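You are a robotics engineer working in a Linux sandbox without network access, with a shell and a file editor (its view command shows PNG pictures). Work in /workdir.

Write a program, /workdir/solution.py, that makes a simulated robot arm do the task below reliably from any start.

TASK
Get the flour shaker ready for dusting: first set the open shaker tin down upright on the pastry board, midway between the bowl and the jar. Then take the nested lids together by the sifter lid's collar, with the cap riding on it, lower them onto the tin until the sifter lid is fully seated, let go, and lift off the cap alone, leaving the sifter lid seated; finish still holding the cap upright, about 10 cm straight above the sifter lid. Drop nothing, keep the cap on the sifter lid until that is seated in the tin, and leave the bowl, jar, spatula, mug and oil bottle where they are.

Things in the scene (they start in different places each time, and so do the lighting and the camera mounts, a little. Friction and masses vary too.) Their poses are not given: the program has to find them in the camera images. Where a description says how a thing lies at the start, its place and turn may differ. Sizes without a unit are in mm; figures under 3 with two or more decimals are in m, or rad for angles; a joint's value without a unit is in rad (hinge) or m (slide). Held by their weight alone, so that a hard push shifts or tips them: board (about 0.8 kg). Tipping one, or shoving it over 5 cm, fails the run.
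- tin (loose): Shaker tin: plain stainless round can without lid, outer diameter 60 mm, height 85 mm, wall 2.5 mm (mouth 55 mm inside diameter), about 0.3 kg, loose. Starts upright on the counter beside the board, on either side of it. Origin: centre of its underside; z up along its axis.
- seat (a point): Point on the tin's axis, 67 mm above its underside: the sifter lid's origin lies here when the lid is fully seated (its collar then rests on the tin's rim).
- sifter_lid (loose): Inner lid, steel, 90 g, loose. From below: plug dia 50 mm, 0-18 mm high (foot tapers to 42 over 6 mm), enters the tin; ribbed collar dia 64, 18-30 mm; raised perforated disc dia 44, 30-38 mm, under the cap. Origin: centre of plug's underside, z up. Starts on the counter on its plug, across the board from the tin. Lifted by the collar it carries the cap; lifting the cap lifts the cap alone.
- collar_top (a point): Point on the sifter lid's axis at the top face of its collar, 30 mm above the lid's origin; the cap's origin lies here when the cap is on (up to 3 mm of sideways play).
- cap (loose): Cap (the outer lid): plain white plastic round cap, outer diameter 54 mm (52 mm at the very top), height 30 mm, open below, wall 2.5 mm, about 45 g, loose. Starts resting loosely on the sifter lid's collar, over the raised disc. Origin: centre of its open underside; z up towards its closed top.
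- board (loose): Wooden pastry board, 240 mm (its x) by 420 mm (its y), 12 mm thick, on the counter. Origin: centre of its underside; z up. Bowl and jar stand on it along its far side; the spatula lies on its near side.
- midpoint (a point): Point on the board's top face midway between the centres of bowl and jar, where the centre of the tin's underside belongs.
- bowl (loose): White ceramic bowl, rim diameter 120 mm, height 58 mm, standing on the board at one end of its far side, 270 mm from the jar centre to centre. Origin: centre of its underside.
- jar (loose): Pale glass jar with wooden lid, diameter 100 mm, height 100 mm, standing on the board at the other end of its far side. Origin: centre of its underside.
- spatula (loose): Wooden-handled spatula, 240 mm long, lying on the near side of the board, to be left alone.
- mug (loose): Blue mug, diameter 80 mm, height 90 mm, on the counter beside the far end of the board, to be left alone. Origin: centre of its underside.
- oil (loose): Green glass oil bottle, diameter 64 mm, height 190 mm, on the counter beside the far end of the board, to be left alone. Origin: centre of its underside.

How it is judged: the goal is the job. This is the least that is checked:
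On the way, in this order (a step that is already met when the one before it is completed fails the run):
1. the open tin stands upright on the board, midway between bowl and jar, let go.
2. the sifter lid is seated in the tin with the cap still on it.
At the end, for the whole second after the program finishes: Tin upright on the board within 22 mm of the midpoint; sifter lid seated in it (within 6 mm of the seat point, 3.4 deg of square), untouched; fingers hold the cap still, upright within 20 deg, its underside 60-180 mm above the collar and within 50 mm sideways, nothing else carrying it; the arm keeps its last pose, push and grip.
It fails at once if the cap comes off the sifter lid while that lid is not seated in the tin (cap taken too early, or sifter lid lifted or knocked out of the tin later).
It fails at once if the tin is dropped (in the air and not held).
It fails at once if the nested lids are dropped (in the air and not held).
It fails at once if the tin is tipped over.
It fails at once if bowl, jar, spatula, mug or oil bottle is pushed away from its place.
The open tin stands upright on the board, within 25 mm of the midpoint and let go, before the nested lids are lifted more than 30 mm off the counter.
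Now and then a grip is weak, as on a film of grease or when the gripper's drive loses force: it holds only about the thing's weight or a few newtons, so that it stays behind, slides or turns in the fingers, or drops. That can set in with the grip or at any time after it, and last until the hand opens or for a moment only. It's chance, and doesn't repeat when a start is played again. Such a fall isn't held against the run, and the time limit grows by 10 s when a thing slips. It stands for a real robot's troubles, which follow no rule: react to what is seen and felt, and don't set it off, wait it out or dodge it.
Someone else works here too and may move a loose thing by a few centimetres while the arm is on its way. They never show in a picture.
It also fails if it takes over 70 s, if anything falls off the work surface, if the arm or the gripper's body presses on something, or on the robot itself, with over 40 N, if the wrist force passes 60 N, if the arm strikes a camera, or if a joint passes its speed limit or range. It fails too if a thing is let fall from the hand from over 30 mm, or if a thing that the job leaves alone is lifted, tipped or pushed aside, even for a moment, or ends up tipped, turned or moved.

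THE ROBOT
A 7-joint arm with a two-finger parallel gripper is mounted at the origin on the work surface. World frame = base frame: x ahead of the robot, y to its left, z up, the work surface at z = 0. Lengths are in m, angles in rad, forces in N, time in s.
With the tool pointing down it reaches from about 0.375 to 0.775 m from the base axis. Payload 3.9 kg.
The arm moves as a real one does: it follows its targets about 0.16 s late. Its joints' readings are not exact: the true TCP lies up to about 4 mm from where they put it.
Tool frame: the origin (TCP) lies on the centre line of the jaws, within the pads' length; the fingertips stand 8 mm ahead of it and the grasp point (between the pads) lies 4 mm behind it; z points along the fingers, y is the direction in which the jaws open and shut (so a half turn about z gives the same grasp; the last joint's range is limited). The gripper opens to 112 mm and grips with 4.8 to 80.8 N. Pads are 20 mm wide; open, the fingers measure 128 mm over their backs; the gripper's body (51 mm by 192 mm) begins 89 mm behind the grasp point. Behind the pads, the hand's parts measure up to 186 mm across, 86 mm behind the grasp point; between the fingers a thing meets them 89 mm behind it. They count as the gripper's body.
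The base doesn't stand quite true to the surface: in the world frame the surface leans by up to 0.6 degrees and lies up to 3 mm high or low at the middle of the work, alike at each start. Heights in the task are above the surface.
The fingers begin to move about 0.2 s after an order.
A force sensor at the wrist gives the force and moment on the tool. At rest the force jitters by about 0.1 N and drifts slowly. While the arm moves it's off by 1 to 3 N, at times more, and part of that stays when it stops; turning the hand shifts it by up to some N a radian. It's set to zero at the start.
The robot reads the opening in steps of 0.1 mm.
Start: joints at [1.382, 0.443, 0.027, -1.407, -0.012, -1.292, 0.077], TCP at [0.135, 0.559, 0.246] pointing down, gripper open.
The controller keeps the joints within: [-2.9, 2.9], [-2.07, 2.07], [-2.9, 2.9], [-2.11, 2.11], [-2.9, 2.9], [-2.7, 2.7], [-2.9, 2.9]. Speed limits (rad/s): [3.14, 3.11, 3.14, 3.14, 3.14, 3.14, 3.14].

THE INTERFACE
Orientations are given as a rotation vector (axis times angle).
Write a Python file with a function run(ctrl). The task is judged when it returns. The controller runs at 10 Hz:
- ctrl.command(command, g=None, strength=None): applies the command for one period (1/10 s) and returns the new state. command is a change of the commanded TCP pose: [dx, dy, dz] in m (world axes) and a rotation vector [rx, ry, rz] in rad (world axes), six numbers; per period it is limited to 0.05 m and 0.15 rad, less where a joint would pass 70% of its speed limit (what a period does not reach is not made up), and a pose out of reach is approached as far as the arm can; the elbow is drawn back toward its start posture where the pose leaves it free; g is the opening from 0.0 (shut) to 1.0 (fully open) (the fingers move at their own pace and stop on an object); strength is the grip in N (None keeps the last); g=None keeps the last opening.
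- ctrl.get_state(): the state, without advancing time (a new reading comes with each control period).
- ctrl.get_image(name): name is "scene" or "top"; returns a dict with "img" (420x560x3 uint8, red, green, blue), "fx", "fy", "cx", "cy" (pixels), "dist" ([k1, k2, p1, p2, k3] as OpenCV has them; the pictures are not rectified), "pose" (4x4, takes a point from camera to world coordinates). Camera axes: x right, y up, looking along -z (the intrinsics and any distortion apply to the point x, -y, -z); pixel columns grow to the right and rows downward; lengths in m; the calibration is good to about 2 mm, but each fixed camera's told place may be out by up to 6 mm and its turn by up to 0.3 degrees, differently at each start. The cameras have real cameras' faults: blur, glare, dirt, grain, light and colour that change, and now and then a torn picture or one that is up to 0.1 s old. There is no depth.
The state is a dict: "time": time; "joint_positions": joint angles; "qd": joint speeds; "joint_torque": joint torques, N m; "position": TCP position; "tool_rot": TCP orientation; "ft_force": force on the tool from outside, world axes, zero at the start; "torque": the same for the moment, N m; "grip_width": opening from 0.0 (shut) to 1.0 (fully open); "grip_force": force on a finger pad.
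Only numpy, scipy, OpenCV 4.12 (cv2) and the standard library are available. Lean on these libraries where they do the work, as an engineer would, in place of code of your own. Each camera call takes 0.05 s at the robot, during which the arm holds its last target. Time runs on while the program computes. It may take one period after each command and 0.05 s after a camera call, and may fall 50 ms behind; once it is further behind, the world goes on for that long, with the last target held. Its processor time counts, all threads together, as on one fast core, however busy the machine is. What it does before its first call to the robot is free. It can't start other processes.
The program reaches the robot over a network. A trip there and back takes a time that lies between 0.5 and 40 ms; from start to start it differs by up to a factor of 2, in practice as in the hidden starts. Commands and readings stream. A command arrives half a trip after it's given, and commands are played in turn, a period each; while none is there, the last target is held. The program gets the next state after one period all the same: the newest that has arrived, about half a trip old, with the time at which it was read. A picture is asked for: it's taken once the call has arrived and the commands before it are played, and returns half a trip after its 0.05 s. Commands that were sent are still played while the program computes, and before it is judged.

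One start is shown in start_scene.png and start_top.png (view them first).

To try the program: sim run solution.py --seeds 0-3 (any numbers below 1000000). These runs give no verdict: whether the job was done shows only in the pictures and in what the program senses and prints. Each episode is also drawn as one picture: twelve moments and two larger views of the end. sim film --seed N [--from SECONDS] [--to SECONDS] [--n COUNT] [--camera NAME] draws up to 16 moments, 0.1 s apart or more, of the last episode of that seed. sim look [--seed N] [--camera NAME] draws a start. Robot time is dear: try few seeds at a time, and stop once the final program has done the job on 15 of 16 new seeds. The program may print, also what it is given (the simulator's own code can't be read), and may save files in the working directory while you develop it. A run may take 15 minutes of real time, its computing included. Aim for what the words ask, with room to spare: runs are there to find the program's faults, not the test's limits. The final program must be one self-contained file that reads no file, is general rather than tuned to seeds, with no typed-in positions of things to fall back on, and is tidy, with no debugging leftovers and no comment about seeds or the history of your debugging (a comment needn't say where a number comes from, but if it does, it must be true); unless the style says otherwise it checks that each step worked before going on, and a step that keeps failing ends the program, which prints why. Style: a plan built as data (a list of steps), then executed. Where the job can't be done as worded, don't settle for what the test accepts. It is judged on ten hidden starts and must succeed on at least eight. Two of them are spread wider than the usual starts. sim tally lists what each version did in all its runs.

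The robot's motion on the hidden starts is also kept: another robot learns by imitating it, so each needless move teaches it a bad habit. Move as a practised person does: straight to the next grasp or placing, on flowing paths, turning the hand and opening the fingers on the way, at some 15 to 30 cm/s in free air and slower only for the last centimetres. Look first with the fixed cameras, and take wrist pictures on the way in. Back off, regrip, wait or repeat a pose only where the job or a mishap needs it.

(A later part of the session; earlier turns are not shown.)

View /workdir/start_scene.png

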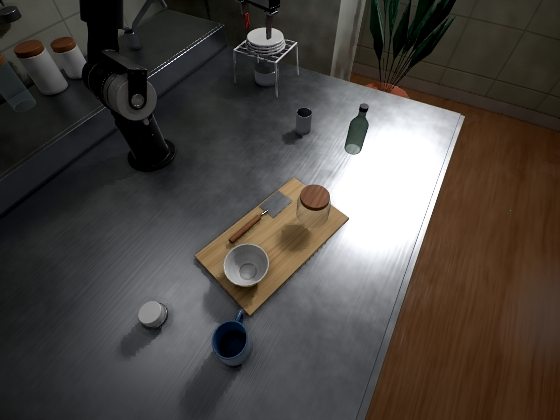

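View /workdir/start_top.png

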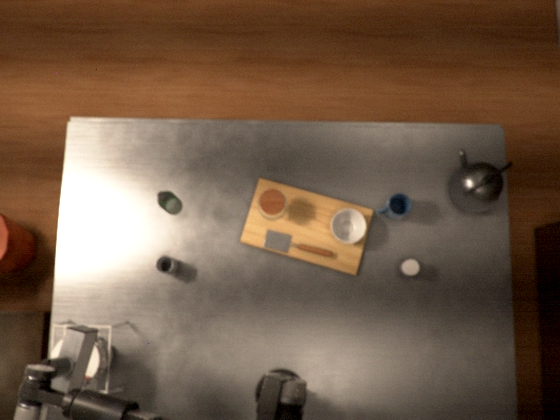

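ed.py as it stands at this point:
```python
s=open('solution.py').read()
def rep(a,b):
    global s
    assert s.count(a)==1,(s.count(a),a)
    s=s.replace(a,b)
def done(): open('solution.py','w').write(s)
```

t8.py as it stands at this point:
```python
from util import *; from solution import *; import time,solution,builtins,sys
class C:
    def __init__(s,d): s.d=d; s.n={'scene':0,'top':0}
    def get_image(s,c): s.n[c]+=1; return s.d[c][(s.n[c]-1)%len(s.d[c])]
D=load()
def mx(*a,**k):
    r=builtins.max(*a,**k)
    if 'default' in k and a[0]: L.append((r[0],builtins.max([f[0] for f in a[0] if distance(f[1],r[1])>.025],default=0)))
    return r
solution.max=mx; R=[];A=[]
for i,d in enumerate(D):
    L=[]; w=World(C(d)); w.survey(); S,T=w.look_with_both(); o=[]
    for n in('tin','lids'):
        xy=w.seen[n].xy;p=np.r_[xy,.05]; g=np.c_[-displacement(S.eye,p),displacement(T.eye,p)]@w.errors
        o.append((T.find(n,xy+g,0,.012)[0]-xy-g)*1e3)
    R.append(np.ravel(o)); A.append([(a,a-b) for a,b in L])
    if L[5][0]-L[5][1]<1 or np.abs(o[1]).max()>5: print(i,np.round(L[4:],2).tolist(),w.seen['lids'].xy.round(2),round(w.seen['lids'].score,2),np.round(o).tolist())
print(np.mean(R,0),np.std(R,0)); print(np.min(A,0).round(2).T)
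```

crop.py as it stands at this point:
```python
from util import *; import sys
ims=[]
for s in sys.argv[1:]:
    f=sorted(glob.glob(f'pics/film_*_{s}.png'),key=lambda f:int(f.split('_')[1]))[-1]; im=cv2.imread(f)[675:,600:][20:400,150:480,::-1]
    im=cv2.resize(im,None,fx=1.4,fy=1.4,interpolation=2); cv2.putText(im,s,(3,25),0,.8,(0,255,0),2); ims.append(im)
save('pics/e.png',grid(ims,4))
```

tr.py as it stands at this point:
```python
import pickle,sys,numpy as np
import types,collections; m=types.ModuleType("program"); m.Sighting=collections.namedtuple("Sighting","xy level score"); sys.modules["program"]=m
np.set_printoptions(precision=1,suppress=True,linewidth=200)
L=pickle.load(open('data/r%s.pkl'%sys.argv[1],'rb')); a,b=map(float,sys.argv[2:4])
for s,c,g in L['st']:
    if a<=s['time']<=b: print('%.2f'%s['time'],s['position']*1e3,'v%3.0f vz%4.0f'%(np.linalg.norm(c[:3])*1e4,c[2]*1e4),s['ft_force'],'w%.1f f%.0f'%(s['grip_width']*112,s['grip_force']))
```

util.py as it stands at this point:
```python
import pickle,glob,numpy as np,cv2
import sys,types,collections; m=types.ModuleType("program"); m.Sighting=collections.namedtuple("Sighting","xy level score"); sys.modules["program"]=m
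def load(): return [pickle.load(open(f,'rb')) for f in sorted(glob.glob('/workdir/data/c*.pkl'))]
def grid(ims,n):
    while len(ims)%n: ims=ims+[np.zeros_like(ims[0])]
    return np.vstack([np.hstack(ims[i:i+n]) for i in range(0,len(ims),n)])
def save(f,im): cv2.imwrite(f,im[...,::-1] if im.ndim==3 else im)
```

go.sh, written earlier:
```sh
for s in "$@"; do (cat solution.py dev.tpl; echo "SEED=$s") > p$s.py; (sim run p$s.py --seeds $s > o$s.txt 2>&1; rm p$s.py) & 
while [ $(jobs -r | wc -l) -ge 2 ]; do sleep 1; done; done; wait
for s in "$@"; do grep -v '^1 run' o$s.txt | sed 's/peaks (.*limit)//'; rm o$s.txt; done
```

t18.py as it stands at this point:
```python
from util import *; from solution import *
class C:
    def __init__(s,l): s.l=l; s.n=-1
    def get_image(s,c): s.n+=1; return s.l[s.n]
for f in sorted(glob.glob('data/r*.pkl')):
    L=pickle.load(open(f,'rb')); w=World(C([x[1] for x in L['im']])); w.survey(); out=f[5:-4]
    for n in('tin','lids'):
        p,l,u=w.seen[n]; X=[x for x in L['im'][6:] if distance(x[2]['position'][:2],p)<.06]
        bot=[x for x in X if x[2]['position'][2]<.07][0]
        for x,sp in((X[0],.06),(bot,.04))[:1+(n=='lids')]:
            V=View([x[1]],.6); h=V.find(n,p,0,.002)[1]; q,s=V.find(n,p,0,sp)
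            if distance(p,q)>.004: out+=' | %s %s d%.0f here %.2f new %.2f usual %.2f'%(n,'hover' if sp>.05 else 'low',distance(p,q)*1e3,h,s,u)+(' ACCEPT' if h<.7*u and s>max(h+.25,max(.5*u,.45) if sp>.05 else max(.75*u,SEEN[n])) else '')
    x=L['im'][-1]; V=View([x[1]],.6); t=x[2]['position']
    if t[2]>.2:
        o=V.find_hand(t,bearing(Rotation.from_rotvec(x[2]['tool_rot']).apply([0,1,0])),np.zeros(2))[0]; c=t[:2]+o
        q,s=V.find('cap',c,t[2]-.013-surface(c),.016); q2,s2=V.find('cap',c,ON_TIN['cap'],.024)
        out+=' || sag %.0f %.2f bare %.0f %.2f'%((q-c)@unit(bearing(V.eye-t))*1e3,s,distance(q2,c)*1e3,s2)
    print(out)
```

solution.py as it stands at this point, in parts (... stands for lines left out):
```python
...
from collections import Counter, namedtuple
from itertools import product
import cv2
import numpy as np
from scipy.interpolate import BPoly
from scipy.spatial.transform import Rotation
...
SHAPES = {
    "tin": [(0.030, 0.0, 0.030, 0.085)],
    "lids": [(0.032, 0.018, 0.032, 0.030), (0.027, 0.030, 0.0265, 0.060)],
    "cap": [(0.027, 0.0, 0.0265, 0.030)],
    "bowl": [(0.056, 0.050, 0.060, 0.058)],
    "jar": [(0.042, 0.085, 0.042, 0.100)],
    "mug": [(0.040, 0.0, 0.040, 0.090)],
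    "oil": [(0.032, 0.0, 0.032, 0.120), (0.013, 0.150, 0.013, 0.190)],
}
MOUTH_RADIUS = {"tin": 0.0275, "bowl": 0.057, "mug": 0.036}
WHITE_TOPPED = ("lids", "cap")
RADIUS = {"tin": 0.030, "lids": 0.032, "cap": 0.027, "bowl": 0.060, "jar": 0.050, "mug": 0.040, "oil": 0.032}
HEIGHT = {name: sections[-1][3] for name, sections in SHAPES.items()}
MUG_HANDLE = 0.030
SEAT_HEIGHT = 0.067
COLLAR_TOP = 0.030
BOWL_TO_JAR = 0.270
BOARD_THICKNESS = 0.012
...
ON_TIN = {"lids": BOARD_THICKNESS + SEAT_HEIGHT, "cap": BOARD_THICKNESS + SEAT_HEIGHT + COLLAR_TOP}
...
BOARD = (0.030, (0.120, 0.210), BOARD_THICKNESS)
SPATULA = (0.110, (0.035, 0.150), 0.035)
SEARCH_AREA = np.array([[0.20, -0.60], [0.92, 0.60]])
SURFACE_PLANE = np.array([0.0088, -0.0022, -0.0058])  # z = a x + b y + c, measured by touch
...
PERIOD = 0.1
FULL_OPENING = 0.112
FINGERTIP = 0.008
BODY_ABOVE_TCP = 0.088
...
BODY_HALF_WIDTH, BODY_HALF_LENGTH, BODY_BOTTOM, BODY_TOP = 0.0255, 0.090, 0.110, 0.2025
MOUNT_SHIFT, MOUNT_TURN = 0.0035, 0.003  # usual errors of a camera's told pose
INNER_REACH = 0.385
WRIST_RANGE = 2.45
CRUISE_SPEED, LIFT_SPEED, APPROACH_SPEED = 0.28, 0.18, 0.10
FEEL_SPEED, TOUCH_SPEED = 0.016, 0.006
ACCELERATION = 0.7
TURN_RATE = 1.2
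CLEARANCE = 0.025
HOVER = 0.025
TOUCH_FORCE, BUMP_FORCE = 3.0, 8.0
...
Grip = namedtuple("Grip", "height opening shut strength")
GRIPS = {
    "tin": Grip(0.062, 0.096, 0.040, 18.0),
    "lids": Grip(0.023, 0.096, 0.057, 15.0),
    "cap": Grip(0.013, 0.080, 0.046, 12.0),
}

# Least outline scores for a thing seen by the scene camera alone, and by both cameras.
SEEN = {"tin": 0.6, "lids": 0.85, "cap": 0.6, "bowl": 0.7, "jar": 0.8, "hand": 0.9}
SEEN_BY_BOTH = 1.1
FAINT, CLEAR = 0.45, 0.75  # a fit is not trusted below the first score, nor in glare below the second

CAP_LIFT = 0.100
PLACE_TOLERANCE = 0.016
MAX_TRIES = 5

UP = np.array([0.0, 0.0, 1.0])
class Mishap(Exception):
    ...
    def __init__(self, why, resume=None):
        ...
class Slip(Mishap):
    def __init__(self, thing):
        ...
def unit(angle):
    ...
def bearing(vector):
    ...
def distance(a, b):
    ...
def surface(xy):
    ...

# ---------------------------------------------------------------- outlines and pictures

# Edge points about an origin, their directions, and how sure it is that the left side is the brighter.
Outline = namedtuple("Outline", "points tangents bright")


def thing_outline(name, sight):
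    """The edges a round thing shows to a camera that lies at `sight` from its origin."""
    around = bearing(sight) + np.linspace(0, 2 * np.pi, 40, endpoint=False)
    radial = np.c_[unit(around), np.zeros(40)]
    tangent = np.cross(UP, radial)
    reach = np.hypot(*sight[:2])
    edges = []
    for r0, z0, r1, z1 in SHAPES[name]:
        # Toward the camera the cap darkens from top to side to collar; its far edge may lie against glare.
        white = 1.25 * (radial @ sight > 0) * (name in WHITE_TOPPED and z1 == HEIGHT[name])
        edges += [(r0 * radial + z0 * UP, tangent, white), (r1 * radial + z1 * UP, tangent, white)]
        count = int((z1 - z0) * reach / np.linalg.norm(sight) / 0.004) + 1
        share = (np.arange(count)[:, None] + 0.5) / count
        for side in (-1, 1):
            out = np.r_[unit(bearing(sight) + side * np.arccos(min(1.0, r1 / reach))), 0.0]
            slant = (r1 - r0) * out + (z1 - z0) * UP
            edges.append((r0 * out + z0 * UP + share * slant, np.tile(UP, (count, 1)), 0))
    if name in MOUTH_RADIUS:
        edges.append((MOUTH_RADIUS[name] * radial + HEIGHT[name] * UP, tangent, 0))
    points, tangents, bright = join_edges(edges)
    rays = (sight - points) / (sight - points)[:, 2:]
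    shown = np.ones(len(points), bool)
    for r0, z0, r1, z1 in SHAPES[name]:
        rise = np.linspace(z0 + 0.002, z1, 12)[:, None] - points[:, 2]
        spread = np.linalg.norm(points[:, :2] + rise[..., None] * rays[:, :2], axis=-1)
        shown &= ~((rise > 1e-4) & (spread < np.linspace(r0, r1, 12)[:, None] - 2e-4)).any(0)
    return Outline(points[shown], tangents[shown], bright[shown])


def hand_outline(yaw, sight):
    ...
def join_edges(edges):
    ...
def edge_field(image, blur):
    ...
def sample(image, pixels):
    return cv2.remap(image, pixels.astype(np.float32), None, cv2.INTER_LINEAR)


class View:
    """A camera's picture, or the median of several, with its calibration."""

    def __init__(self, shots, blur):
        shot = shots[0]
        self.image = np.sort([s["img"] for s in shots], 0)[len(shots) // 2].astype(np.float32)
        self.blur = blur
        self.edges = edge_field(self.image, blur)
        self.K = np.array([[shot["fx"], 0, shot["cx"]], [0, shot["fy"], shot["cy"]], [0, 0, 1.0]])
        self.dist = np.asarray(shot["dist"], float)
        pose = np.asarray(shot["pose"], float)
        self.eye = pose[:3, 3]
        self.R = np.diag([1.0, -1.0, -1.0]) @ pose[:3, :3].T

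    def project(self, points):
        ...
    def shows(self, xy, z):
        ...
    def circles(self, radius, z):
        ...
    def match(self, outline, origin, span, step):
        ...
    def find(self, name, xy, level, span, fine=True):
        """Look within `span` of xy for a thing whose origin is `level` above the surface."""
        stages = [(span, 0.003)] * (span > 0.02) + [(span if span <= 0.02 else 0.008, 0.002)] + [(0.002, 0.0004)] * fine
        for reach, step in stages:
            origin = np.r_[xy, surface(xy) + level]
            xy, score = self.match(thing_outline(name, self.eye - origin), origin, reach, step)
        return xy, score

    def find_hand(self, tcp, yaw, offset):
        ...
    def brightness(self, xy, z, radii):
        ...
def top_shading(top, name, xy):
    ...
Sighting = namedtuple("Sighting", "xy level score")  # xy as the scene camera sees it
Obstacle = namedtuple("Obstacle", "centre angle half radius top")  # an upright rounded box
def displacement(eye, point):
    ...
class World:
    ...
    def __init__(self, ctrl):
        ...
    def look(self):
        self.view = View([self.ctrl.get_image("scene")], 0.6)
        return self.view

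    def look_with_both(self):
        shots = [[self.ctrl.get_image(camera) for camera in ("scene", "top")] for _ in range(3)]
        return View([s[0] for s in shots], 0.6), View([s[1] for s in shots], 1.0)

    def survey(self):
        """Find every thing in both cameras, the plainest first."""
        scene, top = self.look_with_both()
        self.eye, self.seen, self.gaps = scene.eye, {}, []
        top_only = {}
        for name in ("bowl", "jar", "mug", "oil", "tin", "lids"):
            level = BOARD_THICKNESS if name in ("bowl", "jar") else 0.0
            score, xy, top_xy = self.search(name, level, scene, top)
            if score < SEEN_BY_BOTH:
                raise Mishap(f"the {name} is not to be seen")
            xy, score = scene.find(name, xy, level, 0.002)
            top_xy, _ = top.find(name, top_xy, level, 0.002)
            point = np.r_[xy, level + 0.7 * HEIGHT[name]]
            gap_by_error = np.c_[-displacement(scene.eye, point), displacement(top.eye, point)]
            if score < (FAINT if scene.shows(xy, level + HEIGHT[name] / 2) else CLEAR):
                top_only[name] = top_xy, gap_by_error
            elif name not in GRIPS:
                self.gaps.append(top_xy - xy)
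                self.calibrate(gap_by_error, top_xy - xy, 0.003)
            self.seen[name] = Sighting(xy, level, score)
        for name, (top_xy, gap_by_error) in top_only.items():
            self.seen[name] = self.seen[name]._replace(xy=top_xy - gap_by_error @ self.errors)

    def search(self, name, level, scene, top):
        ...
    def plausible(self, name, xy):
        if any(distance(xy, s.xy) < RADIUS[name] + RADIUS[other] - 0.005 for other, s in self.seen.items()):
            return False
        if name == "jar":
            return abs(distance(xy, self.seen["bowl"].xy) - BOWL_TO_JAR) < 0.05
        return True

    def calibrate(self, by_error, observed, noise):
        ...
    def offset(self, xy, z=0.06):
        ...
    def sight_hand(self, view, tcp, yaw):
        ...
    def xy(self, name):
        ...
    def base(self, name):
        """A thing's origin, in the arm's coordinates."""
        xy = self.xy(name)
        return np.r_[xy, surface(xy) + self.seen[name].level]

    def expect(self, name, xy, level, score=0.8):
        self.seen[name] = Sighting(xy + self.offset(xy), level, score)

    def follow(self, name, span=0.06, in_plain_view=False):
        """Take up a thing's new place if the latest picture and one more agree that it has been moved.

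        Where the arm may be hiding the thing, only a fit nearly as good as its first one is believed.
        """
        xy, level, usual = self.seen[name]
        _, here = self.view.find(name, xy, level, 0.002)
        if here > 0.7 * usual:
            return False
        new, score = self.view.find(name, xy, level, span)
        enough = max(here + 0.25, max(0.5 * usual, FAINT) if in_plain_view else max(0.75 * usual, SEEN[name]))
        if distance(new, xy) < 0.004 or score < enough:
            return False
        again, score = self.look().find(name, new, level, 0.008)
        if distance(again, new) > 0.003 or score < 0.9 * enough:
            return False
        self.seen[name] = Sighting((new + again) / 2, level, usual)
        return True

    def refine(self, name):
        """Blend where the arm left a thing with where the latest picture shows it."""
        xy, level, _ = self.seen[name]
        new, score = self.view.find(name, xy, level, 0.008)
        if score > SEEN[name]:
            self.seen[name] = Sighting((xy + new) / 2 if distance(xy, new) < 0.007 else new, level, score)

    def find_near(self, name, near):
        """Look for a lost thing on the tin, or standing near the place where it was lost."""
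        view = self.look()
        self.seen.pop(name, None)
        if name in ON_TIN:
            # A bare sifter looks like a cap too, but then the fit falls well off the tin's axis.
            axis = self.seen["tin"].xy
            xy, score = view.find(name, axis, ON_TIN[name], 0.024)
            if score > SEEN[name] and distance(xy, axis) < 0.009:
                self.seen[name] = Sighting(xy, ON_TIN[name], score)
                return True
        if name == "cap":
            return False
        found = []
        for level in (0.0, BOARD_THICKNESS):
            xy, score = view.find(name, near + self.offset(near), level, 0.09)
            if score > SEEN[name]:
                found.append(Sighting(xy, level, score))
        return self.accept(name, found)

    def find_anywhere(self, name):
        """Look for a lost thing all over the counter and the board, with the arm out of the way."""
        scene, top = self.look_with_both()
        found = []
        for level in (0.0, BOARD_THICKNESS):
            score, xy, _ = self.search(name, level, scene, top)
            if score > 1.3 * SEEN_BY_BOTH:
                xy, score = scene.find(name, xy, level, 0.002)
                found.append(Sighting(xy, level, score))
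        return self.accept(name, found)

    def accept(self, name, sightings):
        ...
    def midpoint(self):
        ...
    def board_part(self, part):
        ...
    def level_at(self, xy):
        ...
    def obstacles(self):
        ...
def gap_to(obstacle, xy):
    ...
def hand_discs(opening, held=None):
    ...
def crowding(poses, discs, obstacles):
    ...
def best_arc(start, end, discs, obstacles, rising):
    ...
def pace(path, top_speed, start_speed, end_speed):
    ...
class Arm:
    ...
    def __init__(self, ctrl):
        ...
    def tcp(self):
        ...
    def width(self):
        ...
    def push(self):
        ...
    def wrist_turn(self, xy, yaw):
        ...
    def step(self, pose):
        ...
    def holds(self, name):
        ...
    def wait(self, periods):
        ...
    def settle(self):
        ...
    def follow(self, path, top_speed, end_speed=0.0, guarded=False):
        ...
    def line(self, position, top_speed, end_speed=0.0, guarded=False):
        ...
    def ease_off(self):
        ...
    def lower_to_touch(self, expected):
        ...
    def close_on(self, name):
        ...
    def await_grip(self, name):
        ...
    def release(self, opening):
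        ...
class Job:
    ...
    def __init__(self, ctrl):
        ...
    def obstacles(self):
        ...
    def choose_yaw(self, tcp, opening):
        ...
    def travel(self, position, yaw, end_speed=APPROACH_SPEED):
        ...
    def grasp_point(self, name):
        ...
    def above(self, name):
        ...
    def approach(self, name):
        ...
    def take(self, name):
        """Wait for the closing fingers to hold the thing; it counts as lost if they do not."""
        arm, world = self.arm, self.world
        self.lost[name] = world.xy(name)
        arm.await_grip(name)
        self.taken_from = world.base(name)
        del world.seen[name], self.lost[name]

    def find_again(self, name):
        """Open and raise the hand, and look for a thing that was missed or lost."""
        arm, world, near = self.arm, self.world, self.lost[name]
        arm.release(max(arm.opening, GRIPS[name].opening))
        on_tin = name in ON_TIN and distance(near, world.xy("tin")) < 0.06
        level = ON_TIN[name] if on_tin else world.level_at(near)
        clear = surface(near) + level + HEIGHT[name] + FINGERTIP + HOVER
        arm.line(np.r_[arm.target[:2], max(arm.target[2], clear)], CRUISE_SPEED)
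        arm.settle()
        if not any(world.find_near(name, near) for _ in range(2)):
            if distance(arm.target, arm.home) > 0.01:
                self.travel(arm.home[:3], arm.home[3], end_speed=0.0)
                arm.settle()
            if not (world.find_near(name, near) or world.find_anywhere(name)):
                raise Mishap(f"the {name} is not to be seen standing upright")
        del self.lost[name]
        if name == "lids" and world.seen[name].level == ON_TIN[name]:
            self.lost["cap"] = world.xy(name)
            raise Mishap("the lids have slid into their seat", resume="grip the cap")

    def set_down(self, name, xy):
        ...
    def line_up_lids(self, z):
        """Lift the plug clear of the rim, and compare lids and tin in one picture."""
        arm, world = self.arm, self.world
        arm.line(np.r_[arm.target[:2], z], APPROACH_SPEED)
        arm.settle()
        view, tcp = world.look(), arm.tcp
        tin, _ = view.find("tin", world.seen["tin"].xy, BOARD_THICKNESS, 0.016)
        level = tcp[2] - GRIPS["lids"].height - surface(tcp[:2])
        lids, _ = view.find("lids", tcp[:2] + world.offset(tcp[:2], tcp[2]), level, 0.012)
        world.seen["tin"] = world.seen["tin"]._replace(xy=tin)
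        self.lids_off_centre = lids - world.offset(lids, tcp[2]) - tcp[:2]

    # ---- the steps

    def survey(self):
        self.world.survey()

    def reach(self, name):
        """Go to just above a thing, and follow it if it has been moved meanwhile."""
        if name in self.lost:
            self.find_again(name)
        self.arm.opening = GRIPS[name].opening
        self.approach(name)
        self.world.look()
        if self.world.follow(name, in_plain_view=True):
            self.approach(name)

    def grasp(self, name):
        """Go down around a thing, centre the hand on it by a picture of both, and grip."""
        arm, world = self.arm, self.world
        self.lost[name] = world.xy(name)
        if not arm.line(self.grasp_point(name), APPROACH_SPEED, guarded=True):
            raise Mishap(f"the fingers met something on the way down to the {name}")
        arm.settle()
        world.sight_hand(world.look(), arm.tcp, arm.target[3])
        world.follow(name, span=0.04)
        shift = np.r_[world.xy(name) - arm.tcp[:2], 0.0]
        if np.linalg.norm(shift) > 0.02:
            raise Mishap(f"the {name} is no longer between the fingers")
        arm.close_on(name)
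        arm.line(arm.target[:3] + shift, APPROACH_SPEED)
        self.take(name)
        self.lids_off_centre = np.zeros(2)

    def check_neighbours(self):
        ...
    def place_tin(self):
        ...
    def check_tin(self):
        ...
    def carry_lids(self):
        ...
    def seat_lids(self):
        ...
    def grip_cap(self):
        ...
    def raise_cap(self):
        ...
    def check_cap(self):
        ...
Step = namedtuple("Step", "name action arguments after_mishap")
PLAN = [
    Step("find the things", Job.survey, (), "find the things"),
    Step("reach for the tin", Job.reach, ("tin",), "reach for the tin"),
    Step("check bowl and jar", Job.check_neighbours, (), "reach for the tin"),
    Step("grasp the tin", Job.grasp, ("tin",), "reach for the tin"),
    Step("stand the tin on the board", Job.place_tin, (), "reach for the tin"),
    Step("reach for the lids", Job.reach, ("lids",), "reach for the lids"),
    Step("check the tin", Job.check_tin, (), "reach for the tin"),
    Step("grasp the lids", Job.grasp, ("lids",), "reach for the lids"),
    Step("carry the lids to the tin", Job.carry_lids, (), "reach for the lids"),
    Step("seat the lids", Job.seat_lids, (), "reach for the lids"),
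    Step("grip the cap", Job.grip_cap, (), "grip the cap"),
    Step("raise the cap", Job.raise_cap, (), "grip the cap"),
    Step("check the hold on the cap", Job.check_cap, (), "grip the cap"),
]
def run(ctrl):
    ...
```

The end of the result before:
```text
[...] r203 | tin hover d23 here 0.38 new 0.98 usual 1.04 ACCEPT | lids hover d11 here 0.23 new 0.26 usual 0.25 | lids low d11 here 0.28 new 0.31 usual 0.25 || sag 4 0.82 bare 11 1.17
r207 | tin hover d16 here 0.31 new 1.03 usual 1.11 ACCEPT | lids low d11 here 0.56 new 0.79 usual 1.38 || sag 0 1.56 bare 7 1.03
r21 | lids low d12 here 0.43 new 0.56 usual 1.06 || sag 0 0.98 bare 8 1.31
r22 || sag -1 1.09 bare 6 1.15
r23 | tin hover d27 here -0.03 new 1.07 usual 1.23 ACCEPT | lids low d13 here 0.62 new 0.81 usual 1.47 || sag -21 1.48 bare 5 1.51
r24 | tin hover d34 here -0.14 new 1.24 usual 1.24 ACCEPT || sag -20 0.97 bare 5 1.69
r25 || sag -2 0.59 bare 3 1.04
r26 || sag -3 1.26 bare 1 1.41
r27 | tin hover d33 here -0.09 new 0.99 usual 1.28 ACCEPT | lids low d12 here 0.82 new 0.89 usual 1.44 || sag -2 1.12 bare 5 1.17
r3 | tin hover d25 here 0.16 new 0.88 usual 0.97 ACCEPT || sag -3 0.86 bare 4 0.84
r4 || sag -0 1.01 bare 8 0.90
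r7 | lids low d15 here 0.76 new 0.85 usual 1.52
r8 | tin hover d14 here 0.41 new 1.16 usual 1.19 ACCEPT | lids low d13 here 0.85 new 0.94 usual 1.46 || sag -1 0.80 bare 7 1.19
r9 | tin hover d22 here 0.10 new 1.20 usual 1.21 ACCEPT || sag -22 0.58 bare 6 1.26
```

```bash
cd /workdir; python3 - <<'E'
import ed
from ed import *
rep("""        # Toward the camera the cap darkens from top to side to collar; its far edge may lie against glare.
        white = 1.25 * (radial @ sight > 0) * (name in WHITE_TOPPED and z1 == HEIGHT[name])
        edges += [(r0 * radial + z0 * UP, tangent, white), (r1 * radial + z1 * UP, tangent, white)]""","""        white = (radial @ sight > 0) * (name in WHITE_TOPPED and z1 == HEIGHT[name])
        edges += [(r0 * radial + z0 * UP, tangent, lower * white), (r1 * radial + z1 * UP, tangent, upper * white)]""")
rep("def thing_outline(name, sight):","def thing_outline(name, sight, sharp):")
rep("""    reach = np.hypot(*sight[:2])
""","""    reach = np.hypot(*sight[:2])
    # Toward the camera the cap darkens from top to side, and in a sharp picture again from side to
    # collar. Its far edge may lie against glare, so nothing is assumed there.
    upper, lower = (1.25, 1.25) if sharp and name == "lids" else (2.0, 0.0)
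""")
rep("thing_outline(name, self.eye - origin)","thing_outline(name, self.eye - origin, self.sharp)")
rep("def __init__(self, shots, blur):","def __init__(self, shots, sharp):")
rep("""        self.blur = blur
        self.edges = edge_field(self.image, blur)""","""        self.sharp, self.blur = sharp, 0.6 if sharp else 1.0
        self.edges = edge_field(self.image, self.blur)""")
rep('"scene")], 0.6)','"scene")], sharp=True)')
rep("shots], 0.6), View([s[1] for s in shots], 1.0)","shots], sharp=True), View([s[1] for s in shots], sharp=False)")
done()
E
OMP_NUM_THREADS=1 python3 t8.py | tail -3; OMP_NUM_THREADS=1 python3 t18.py | sed 's/| tin hover[^|]*ACCEPT//'
```

```text
[-0.59692308  0.52923077  1.24307692  1.23076923] [3.3378929  5.04751952 1.70879798 2.52720113]
[[1.85 1.7  1.55 1.36 1.66 1.24]
 [0.44 0.39 0.54 0.65 0.45 0.14]]
r0 | lids low d11 here 0.53 new 0.66 usual 1.37 || sag 2 1.49 bare 8 1.06
r1 || sag -1 1.52 bare 12 0.85
r10 | lids low d13 here 0.64 new 0.81 usual 1.46 || sag 1 1.21 bare 30 1.16
r11 || sag -23 1.34 bare 13 1.01
r12 || sag -1 1.18 bare 13 1.01
r14 || sag -21 1.03 bare 6 1.13
r15 || sag 1 0.53 bare 13 0.98
r16  || sag -2 1.31 bare 5 1.04
r17 | lids low d10 here 0.74 new 0.90 usual 1.62 || sag -0 1.86 bare 26 1.29
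r18  || sag -2 1.06 bare 17 1.12
r19 | lids low d4 here 0.96 new 0.96 usual 1.25 || sag -1 1.38 bare 11 1.06
r203  | lids hover d71 here 0.23 new 0.28 usual 0.30 | lids low d9 here 0.28 new 0.32 usual 0.30 || sag 3 1.28 bare 13 0.92
r207  | lids low d11 here 0.56 new 0.79 usual 1.38 || sag -1 1.66 bare 17 1.28
r21 | lids low d12 here 0.43 new 0.56 usual 1.06 || sag 1 1.76 bare 29 1.32
r22 || sag -1 1.79 bare 9 1.03
r23  | lids low d13 here 0.62 new 0.81 usual 1.47 || sag -1 1.82 bare 22 1.38
r24  || sag -2 1.53 bare 21 1.47
r25 || sag -2 0.96 bare 3 1.12
r26 || sag -4 1.86 bare 20 1.37
r27  | lids low d12 here 0.83 new 0.88 usual 1.43 || sag -2 1.53 bare 25 1.29
r3  || sag -3 1.45 bare 26 0.94
r4 || sag -0 1.81 bare 14 0.92
r7 | lids low d15 here 0.76 new 0.85 usual 1.52
r8  | lids low d13 here 0.85 new 0.94 usual 1.46 || sag -1 1.56 bare 25 1.15
r9  || sag -21 0.74 bare 7 1.28
```

```bash
cd /workdir; python3 - <<'E'
import ed
from ed import *
rep("SEEN_BY_BOTH = 1.1","SEEN_BY_BOTH, FOUND_AGAIN_BY_BOTH = 0.9, 1.4")
rep("1.3 * SEEN_BY_BOTH","FOUND_AGAIN_BY_BOTH")
rep('''< 0.05
        return True
''','''< 0.05
        if name == "lids" and self.seen["tin"].level == 0:  # they start across the board from each other
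            return distance(xy, self.seen["tin"].xy) > 0.3
        return True
''')
rep("but then the fit falls well off the tin's axis.","but then the fit mostly falls off the tin's axis.")
rep('''        if not any(world.find_near(name, near) for _ in range(2)):''','''        missed_on_tin = on_tin and name in world.seen
        if missed_on_tin or not any(world.find_near(name, near) for _ in range(2)):''')
rep("world.find_near(name, near) or world.find_anywhere(name)","world.find_anywhere(name) or world.find_near(name, near)")
rep('''        scene, top = self.look_with_both()
        found = []''','''        scene, top = self.look_with_both()
        self.seen.pop(name, None)
        found = []''')
done()
E
OMP_NUM_THREADS=1 python3 t8.py | tail -3; awk 'length>120' solution.py; sim run solution.py --seeds 300-307 | sed 's/peaks (.*limit)//' | grep -v drawn; python3 crop.py 300 301 302 303 304 305 306 307
```

View /workdir/pics/e.png

```text
[-0.59692308  0.52923077  1.24307692  1.23076923] [3.3378929  5.04751952 1.70879798 2.52720113]
[[1.85 1.7  1.55 1.36 1.66 1.24]
 [0.44 0.39 0.54 0.65 0.45 0.24]]
seed 300: ran (24.42 s, 0.47 s of it while the program computed)
  : {'wrist_N': 16.65, 'joint_speed': 0.37}; upsets: ['tin was moved 15 mm at 2.8 s']
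  printed:
    5.9 s, stand the tin on the board: the tin slipped out of the fingers
    Done at 23.1 s.
seed 301: ran (21.52 s, 0.42 s of it while the program computed)
  : {'wrist_N': 18.08, 'joint_speed': 0.36}; upsets: ['tin was moved 23 mm at 2.5 s']
  printed:
    Done at 20.2 s.
seed 302: ran (25.02 s, 0.45 s of it while the program computed)
  : {'wrist_N': 24.56, 'joint_speed': 0.43}; upsets: ['tin was moved 35 mm at 4.3 s']
  printed:
    18.4 s, seat the lids: the lids did not come to rest in their seat
    Done at 23.7 s.
seed 303: ran (21.67 s, 0.42 s of it while the program computed)
  : {'wrist_N': 16.34, 'joint_speed': 0.39}
  printed:
    Done at 20.3 s.
seed 304: ran (21.37 s, 0.43 s of it while the program computed)
  : {'wrist_N': 20.51, 'joint_speed': 0.3}
  printed:
    Done at 20.1 s.
seed 305: ran (23.94 s, 0.44 s of it while the program computed)
  : {'wrist_N': 26.24, 'joint_speed': 0.39}; upsets: ['tin was moved 32 mm at 4.3 s']
  printed:
    Done at 22.6 s.
seed 306: ran (20.9 s, 0.47 s of it while the program computed)
  : {'wrist_N': 29.43, 'joint_speed': 0.34}; upsets: ['tin was moved 31 mm at 1.7 s']
  printed:
    Done at 19.6 s.
seed 307: ran (21.96 s, 0.44 s of it while the program computed)
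  : {'wrist_N': 23.41, 'joint_speed': 0.38}
  printed:
    Done at 20.6 s.
8 run
```

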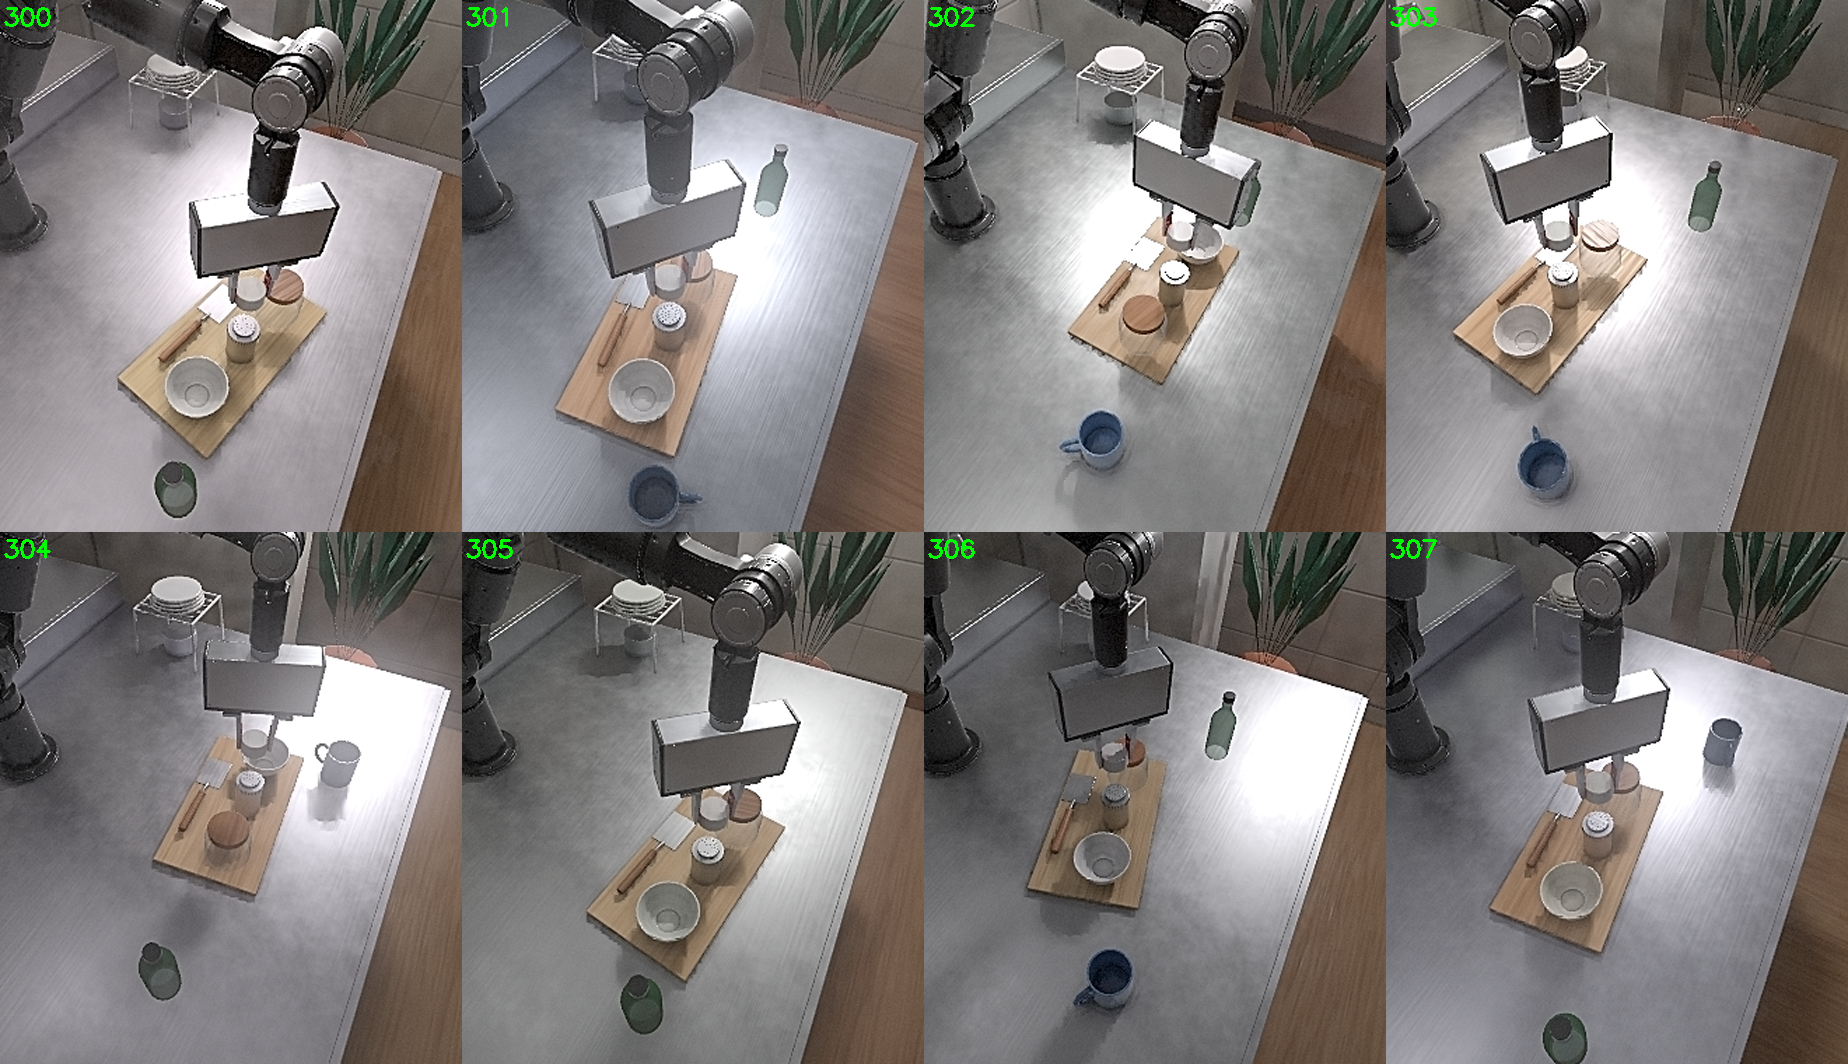

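```bash
cd /workdir; bash go.sh 302; python3 tr.py 302 16.9 18.2; cat > t19.py <<'E'
from util import *; from solution import *
class C:
    def __init__(s,l): s.l=l; s.n=-1
    def get_image(s,c): s.n+=1; return s.l[s.n]
L=pickle.load(open('data/r302.pkl','rb')); w=World(C([x[1] for x in L['im']])); w.survey(); print(w.seen['lids'],w.gaps); ims=[]
p=w.seen['lids'].xy
T=View([L['im'][1][1]],False); print('top',T.find('lids',p+np.median(w.gaps,0),0,.012)[0]-np.median(w.gaps,0))
for n,sh,s in L['im'][4:5]+L['im'][9:]:
    V=View([sh],True); t=s['position']; q=p if t[1]>.2 else t[:2]
    print(round(s['time'],1),t.round(4),V.find('lids',p,0,.02),V.find('tin',w.midpoint(),.012,.02))
    x,y=V.project(np.r_[q,.08][None])[0].astype(int)-35
    ims.append(cv2.resize(sh['img'][y:y+70,x:x+70],None,fx=5,fy=5,interpolation=2))
save('pics/z.png',grid(ims,4))
E
python3 t19.py
```

View /workdir/pics/z.png

```text
seed 302: ran (26.42 s, 0.5 s of it while the program computed)
  : {'wrist_N': 27.45, 'joint_speed': 0.43}; upsets: ['tin was moved 35 mm at 4.3 s']
  printed:
      [1.0] {'tin': [0.38, -0.34], 'lids': [0.52, 0.33]} [0.6, 0.05]
      [6.2] hand [-0.5  0. ] pred [-0.9 -0.4] 2.23
    7.0 s, grasp the tin: the fingers shut to 40 mm, not on the tin
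      [8.3] near True (array([ 0.3, -0.3]), 0.0, 0.6042540073394775)
      [9.8] hand [0.2 0.4] pred [-0.5 -0. ] 2.48
      [10.5] grip tin 59.9 [ 348.9 -338.3   60.4] yaw -84 q7 -0.9
      [13.9] touch True 0.3 [604.8  49.2  73.7] [-8.7  1.3 24. ]
      [14.4] hand [-0.6 -5.5] pred [-0.6 -1.4] 1.39
      [17.2] hand [ 2.5 -8.7] pred [ 0.3 -6.1] 1.58
      [17.9] grip lids 63.6 [513.6 332.1  19.6] yaw -194 q7 2.4
      [22.3] touch True -2.0 [605.3  48.8  99.4] [-2.4  0.9  8.8]
      [23.7] grip cap 52.6 [605.5  49.1 121.6] yaw -184 q7 1.8
    Done at 25.0 s.
seed 302 drawn, picture: /workdir/pics/film_114_302.png
16.97 [515.  331.7  32.4] v 33 vz -33 [ 0.   0.8 -0.5] w96.0 f0
17.07 [514.9 331.2  25.4] v  0 vz   0 [-0.  -0.8 -0.4] w96.0 f0
17.17 [515.  331.1  22.4] v  0 vz   0 [-0.7  0.2 -0.5] w96.0 f0
17.35 [515.2 331.1  21.2] v  9 vz   0 [-0.6  0.4  0. ] w96.0 f0
17.45 [514.9 331.2  20.7] v  9 vz   0 [-0.6 -0.1 -0.5] w96.0 f0
17.55 [514.3 331.7  20.2] v  0 vz   0 [-0.4  0.   0.1] w91.8 f0
17.65 [513.8 332.1  19.6] v  0 vz   0 [-0.8 -0.2 -0.2] w80.4 f0
17.75 [513.5 332.   19. ] v  0 vz   0 [-0.1  0.6  0.1] w68.1 f0
17.85 [513.4 331.9  18.9] v  0 vz   0 [-0.5 -0.  -1.3] w63.6 f15
17.95 [513.6 332.1  19.6] v  0 vz   0 [-0.5  0.1 -1.3] w63.6 f15
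18.05 [514.1 332.4  20.6] v 35 vz  35 [-0.6  0.2 -1.3] w63.6 f15
18.15 [514.8 332.9  22.4] v102 vz 102 [-1.  0. -2.] w63.6 f15
Sighting(xy=array([0.515 , 0.3256]), level=0.0, score=0.6257264018058777) [array([ 0.0084, -0.0004]), array([ 0.0068, -0.0004]), array([ 0.0088, -0.0032]), array([0.0056, 0.0032])]
top [0.5134 0.3308]
0.4 [0.1353 0.5585 0.2458] (array([0.515 , 0.3252]), 0.622085452079773) (array([0.61694461, 0.04027782]), 0.18058007955551147)
8.9 [ 0.3551 -0.338   0.1112] (array([0.515 , 0.3252]), 0.6272792220115662) (array([0.62694461, 0.06147782]), 0.19703468680381775)
9.8 [ 0.3479 -0.3383  0.061 ] (array([0.515 , 0.3252]), 0.6254832148551941) (array([0.62694461, 0.06147782]), 0.19322296977043152)
14.4 [0.6039 0.0491 0.0718] (array([0.5118, 0.3068]), 0.29789507389068604) (array([0.60334461, 0.04987782]), 0.9753268957138062)
16.2 [0.519  0.322  0.1088] (array([0.5154, 0.3248]), 0.5624523162841797) (array([0.60614461, 0.04267782]), 0.9246540665626526)
17.2 [0.5152 0.3311 0.0217] (array([0.5218, 0.3324]), 0.6520090103149414) (array([0.60574461, 0.04267782]), 0.8604238629341125)
19.8 [0.6025 0.0539 0.1722] (array([0.511 , 0.3036]), 0.12344436347484589) (array([0.60614461, 0.04187782]), 0.8436370491981506)
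24.9 [0.6057 0.0491 0.2215] (array([0.513 , 0.3476]), 0.17026758193969727) (array([0.60134461, 0.05387782]), 0.9536222815513611)
25.1 [0.6056 0.0491 0.2217] (array([0.5054, 0.3476]), 0.16389621794223785) (array([0.60134461, 0.05387782]), 0.9655905365943909)
```

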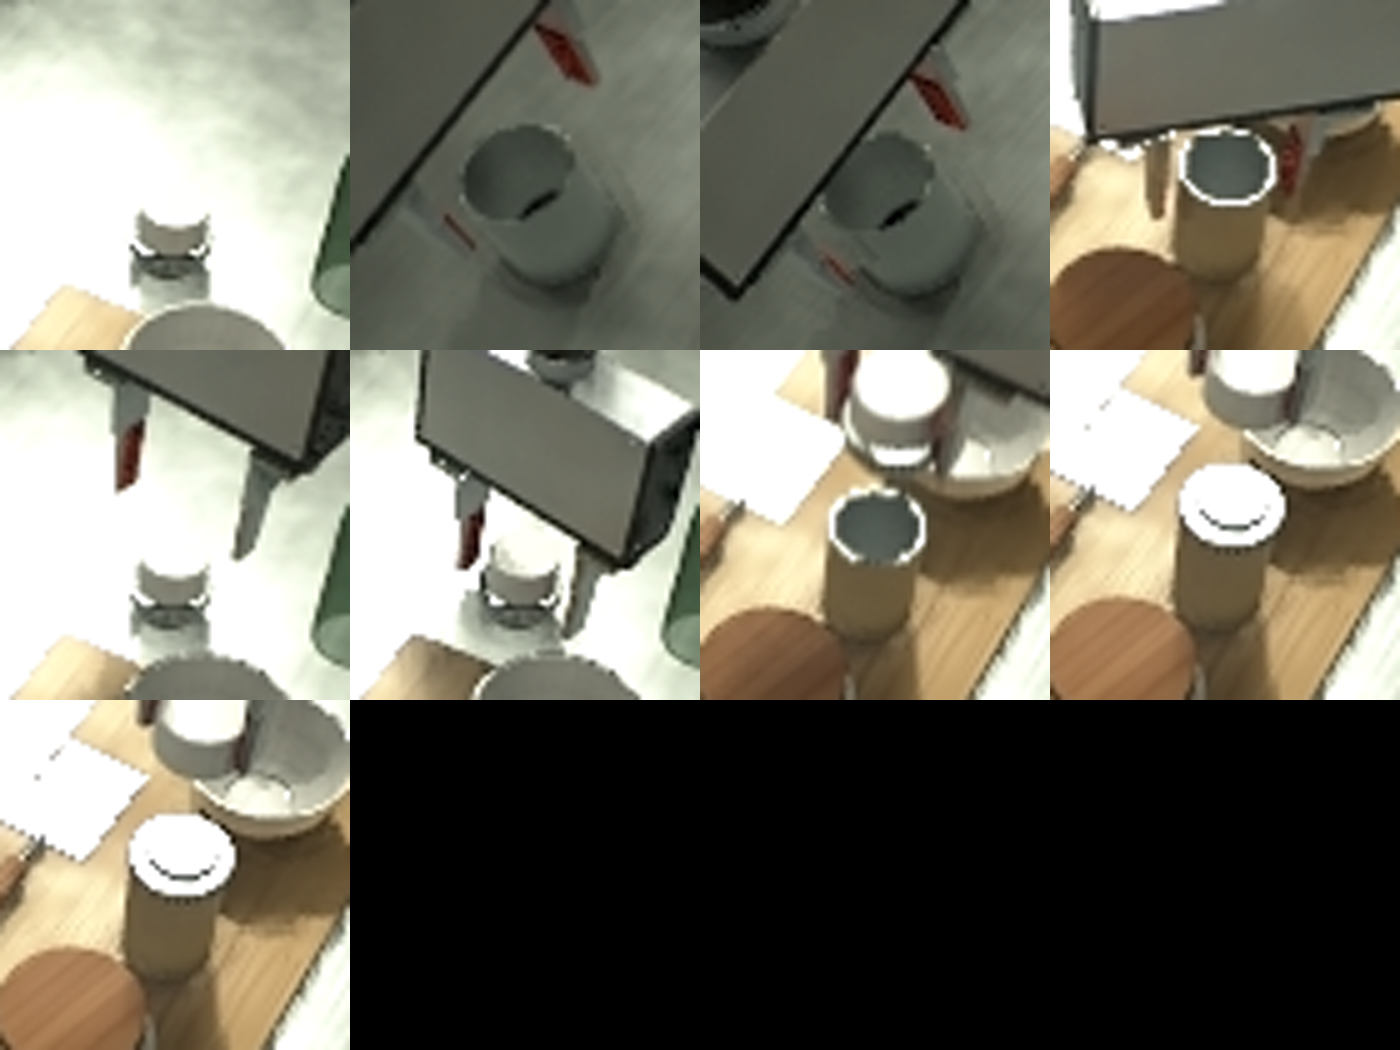

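```bash
cd /workdir; cat > t20.py <<'E'
from util import *; from solution import *
class C:
    def __init__(s,l): s.l=l; s.n=-1
    def get_image(s,c): s.n+=1; return s.l[s.n]
L=pickle.load(open('data/r302.pkl','rb')); w=World(C([x[1] for x in L['im']])); w.survey(); print(w.seen['tin']); ims=[]
p=w.seen['tin'].xy
for n,sh,s in L['im'][4:5]+L['im'][6:10]:
    V=View([sh],True); t=s['position']; q,sc=V.find('tin',p,0,.06)
    print(round(s['time'],1),t.round(4),V.find('tin',p,0,.002),q,sc,V.find('tin',np.array([.349,-.338]),0,.004))
    x,y=V.project(np.r_[p,.05][None])[0].astype(int)-45
    im=cv2.resize(np.clip(sh['img'][y:y+90,x:x+90]*1.8,0,255).astype(np.uint8),None,fx=4,fy=4,interpolation=2); b=np.r_[q,surface(q)]
    for u in V.project(thing_outline('tin',V.eye-b,True).points+b): cv2.circle(im,tuple(np.round((u-[x,y]+.5)*4-.5).astype(int)),0,(255,0,0))
    ims.append(im)
save('pics/z.png',grid(ims,5))
E
python3 t20.py
```

View /workdir/pics/z.png

```text
Sighting(xy=array([ 0.3822, -0.3438]), level=0.0, score=0.839689314365387)
0.4 [0.1353 0.5585 0.2458] (array([ 0.3818, -0.3438]), 0.841508150100708) [ 0.3818 -0.3438] 0.841508150100708 (array([ 0.355, -0.34 ]), 0.0661153793334961)
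5.2 [ 0.3881 -0.3407  0.1277] (array([ 0.3862, -0.3462]), 0.28852516412734985) [ 0.35   -0.3298] 0.5127686858177185 (array([ 0.3478, -0.3332]), 0.4856678545475006)
6.2 [ 0.3833 -0.3429  0.0608] (array([ 0.3862, -0.3458]), 0.5274490714073181) [ 0.3874 -0.346 ] 0.543491005897522 (array([ 0.349 , -0.3324]), 0.2519790828227997)
8.3 [ 0.3832 -0.3437  0.1163] (array([ 0.3822, -0.3478]), 0.29156529903411865) [ 0.3472 -0.3386] 0.6043417453765869 (array([ 0.347 , -0.3388]), 0.6035649180412292)
8.9 [ 0.3551 -0.338   0.1112] (array([ 0.3822, -0.3478]), 0.27789026498794556) [ 0.3488 -0.3386] 0.8275846242904663 (array([ 0.3486, -0.3388]), 0.8292943239212036)
```

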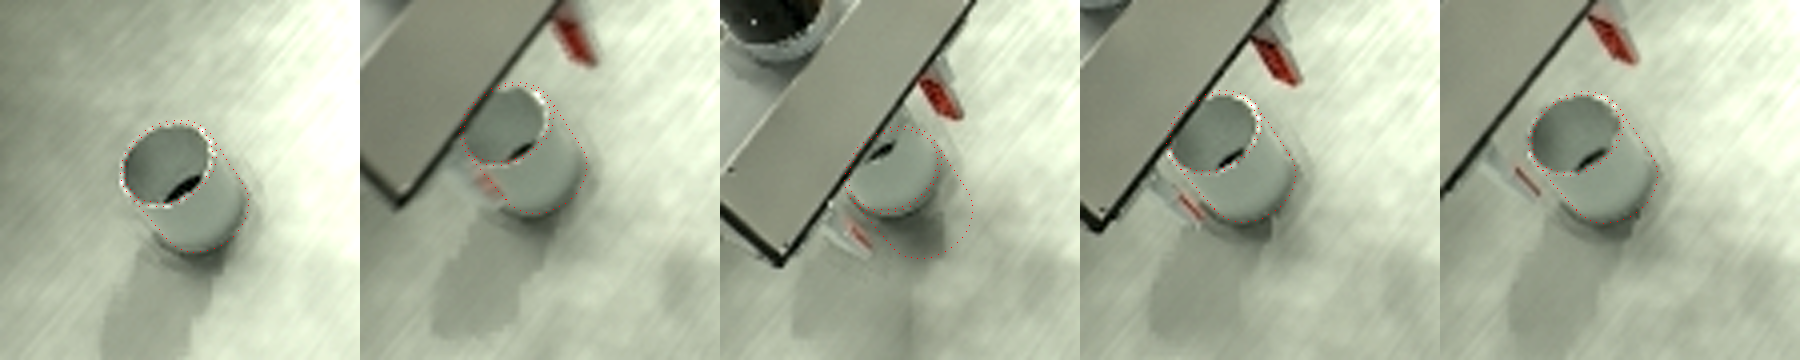

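```bash
cd /workdir; python3 - <<'E'
import ed
from ed import *
a=ed.s.index("    def follow(self, name"); b=ed.s.index("    def refine")
ed.s=ed.s[:a]+'''    def where_now(self, name, span=0.06):
        """A thing's likeliest sighting by the latest picture, and whether that is beyond doubt."""
        known = self.seen[name]
        _, here = self.view.find(name, known.xy, known.level, 0.002)
        if here > 0.7 * known.score or known.score < FAINT:
            return known, True
        xy, score = self.view.find(name, known.xy, known.level, span)
        if distance(xy, known.xy) > 0.004 and score > max(here + 0.25, FAINT):
            return known._replace(xy=xy), score > 0.75 * known.score
        return known, here > 0.5 * known.score

    def follow(self, name, span=0.06):
        """Take up the new place of a thing that the arm may be hiding, if two pictures agree on it."""
        sighting, sure = self.where_now(name, span)
        if sighting is self.seen[name] or not sure:
            return False
        again, score = self.look().find(name, sighting.xy, sighting.level, 0.008)
        if distance(again, sighting.xy) > 0.003 or score < SEEN[name]:
            return False
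        self.seen[name] = sighting
        return True

'''+ed.s[b:]
a=ed.s.index('        if name in self.lost:\n            self.find_again'); b=ed.s.index("    def grasp(self")
ed.s=ed.s[:a]+'''        arm, world = self.arm, self.world
        if name in self.lost:
            self.find_again(name)
        arm.opening = GRIPS[name].opening
        self.approach(name)
        world.look()
        sighting, sure = world.where_now(name)
        if not sure:  # it may have been moved to where the hand hides it
            arm.line(arm.target[:3] + 0.09 * UP, CRUISE_SPEED)
            arm.settle()
            world.look()
            sighting, _ = world.where_now(name)
        if not sure or sighting is not world.seen[name]:
            world.seen[name] = sighting
            self.approach(name)

'''+ed.s[b:]
rep("        top_only = {}\n","        from_top = {}  # name: the share of the top camera's say, its xy, the gap by error\n")
rep("                top_only[name] = top_xy, gap_by_error\n","                from_top[name] = 1.0, top_xy, gap_by_error\n            elif name == \"lids\" and score < 1.0:\n                from_top[name] = 0.5, top_xy, gap_by_error\n")
rep('''        for name, (top_xy, gap_by_error) in top_only.items():
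            self.seen[name] = self.seen[name]._replace(xy=top_xy - gap_by_error @ self.errors)
''','''        for name, (share, top_xy, gap_by_error) in from_top.items():
            xy = (1 - share) * self.seen[name].xy + share * (top_xy - gap_by_error @ self.errors)
            self.seen[name] = self.seen[name]._replace(xy=xy)
''')
done()
s=open('dev.tpl').read().replace("    inject(globals","    wrap(World,'where_now',lambda s,r,n,*a:(r[0] is not s.seen[n] or not r[1]) and ev('where',n,(r[0].xy-s.seen[n].xy)*1e3,r[1]))\n    inject(globals")
open('dev.tpl','w').write(s)
E
cat > t21.py <<'E'
from util import *; from solution import *
class C:
    def __init__(s,l): s.l=l; s.n=-1
    def get_image(s,c): s.n+=1; return s.l[s.n]
for f in sorted(glob.glob('data/r*.pkl')):
    L=pickle.load(open(f,'rb')); w=World(C([x[1] for x in L['im']])); w.survey(); out=''
    for n in('tin','lids'):
        p=w.seen[n].xy; X=[x for x in L['im'][6:] if distance(x[2]['position'][:2],p)<.06]
        bot=[x for x in X if x[2]['position'][2]<.07][0]
        for x,sp in((X[0],.06),(bot,.04))[:1+(n=='lids')]:
            w.view=View([x[1]],True); s,sure=w.where_now(n,sp); d=distance(s.xy,p)*1e3
            if (sp>.05 and not sure) or (d and sure): out+=' | %s %s %.0f %s'%(n,sp,d,sure)
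    if out: print(f[5:-4],out)
E
OMP_NUM_THREADS=1 python3 t21.py; bash go.sh 302
```

```text
r16  | tin 0.06 19 True
r18  | tin 0.06 36 True
r203  | tin 0.06 23 True
r207  | tin 0.06 16 True
r23  | tin 0.06 27 True
r24  | tin 0.06 34 True
r27  | tin 0.06 33 True
r3  | tin 0.06 25 True
r302  | tin 0.06 0 False
r8  | tin 0.06 14 True
r9  | tin 0.06 22 True
seed 302: ran (23.25 s, 0.48 s of it while the program computed)
  : {'wrist_N': 25.03, 'joint_speed': 0.43}; upsets: ['tin was moved 35 mm at 4.3 s']
  printed:
      [1.0] {'tin': [0.38, -0.34], 'lids': [0.52, 0.33]} [0.6, 0.05]
      [5.2] where tin [-36.   10.2] True
      [6.5] hand [-0.2  0.4] pred [-0.9 -0.4] 2.37
      [7.2] grip tin 60.6 [ 346.5 -333.7   58.9] yaw -84 q7 -0.9
      [10.7] touch True -1.3 [604.7  48.7  72.1] [-6.9  0.7 22.4]
      [11.2] hand [-0.7 -5.3] pred [-0.7 -1.2] 1.42
      [14.1] hand [ 2.8 -9. ] pred [ 0.2 -6. ] 1.6
      [14.8] grip lids 63.6 [513.4 334.5  20.1] yaw -194 q7 2.4
      [19.2] touch True -2.1 [604.4  50.7  99.3] [-2.  -0.8  5.1]
      [20.6] grip cap 52.6 [604.6  51.5 121.6] yaw -184 q7 1.8
    Done at 21.9 s.
seed 302 drawn, picture: /workdir/pics/film_115_302.png
```

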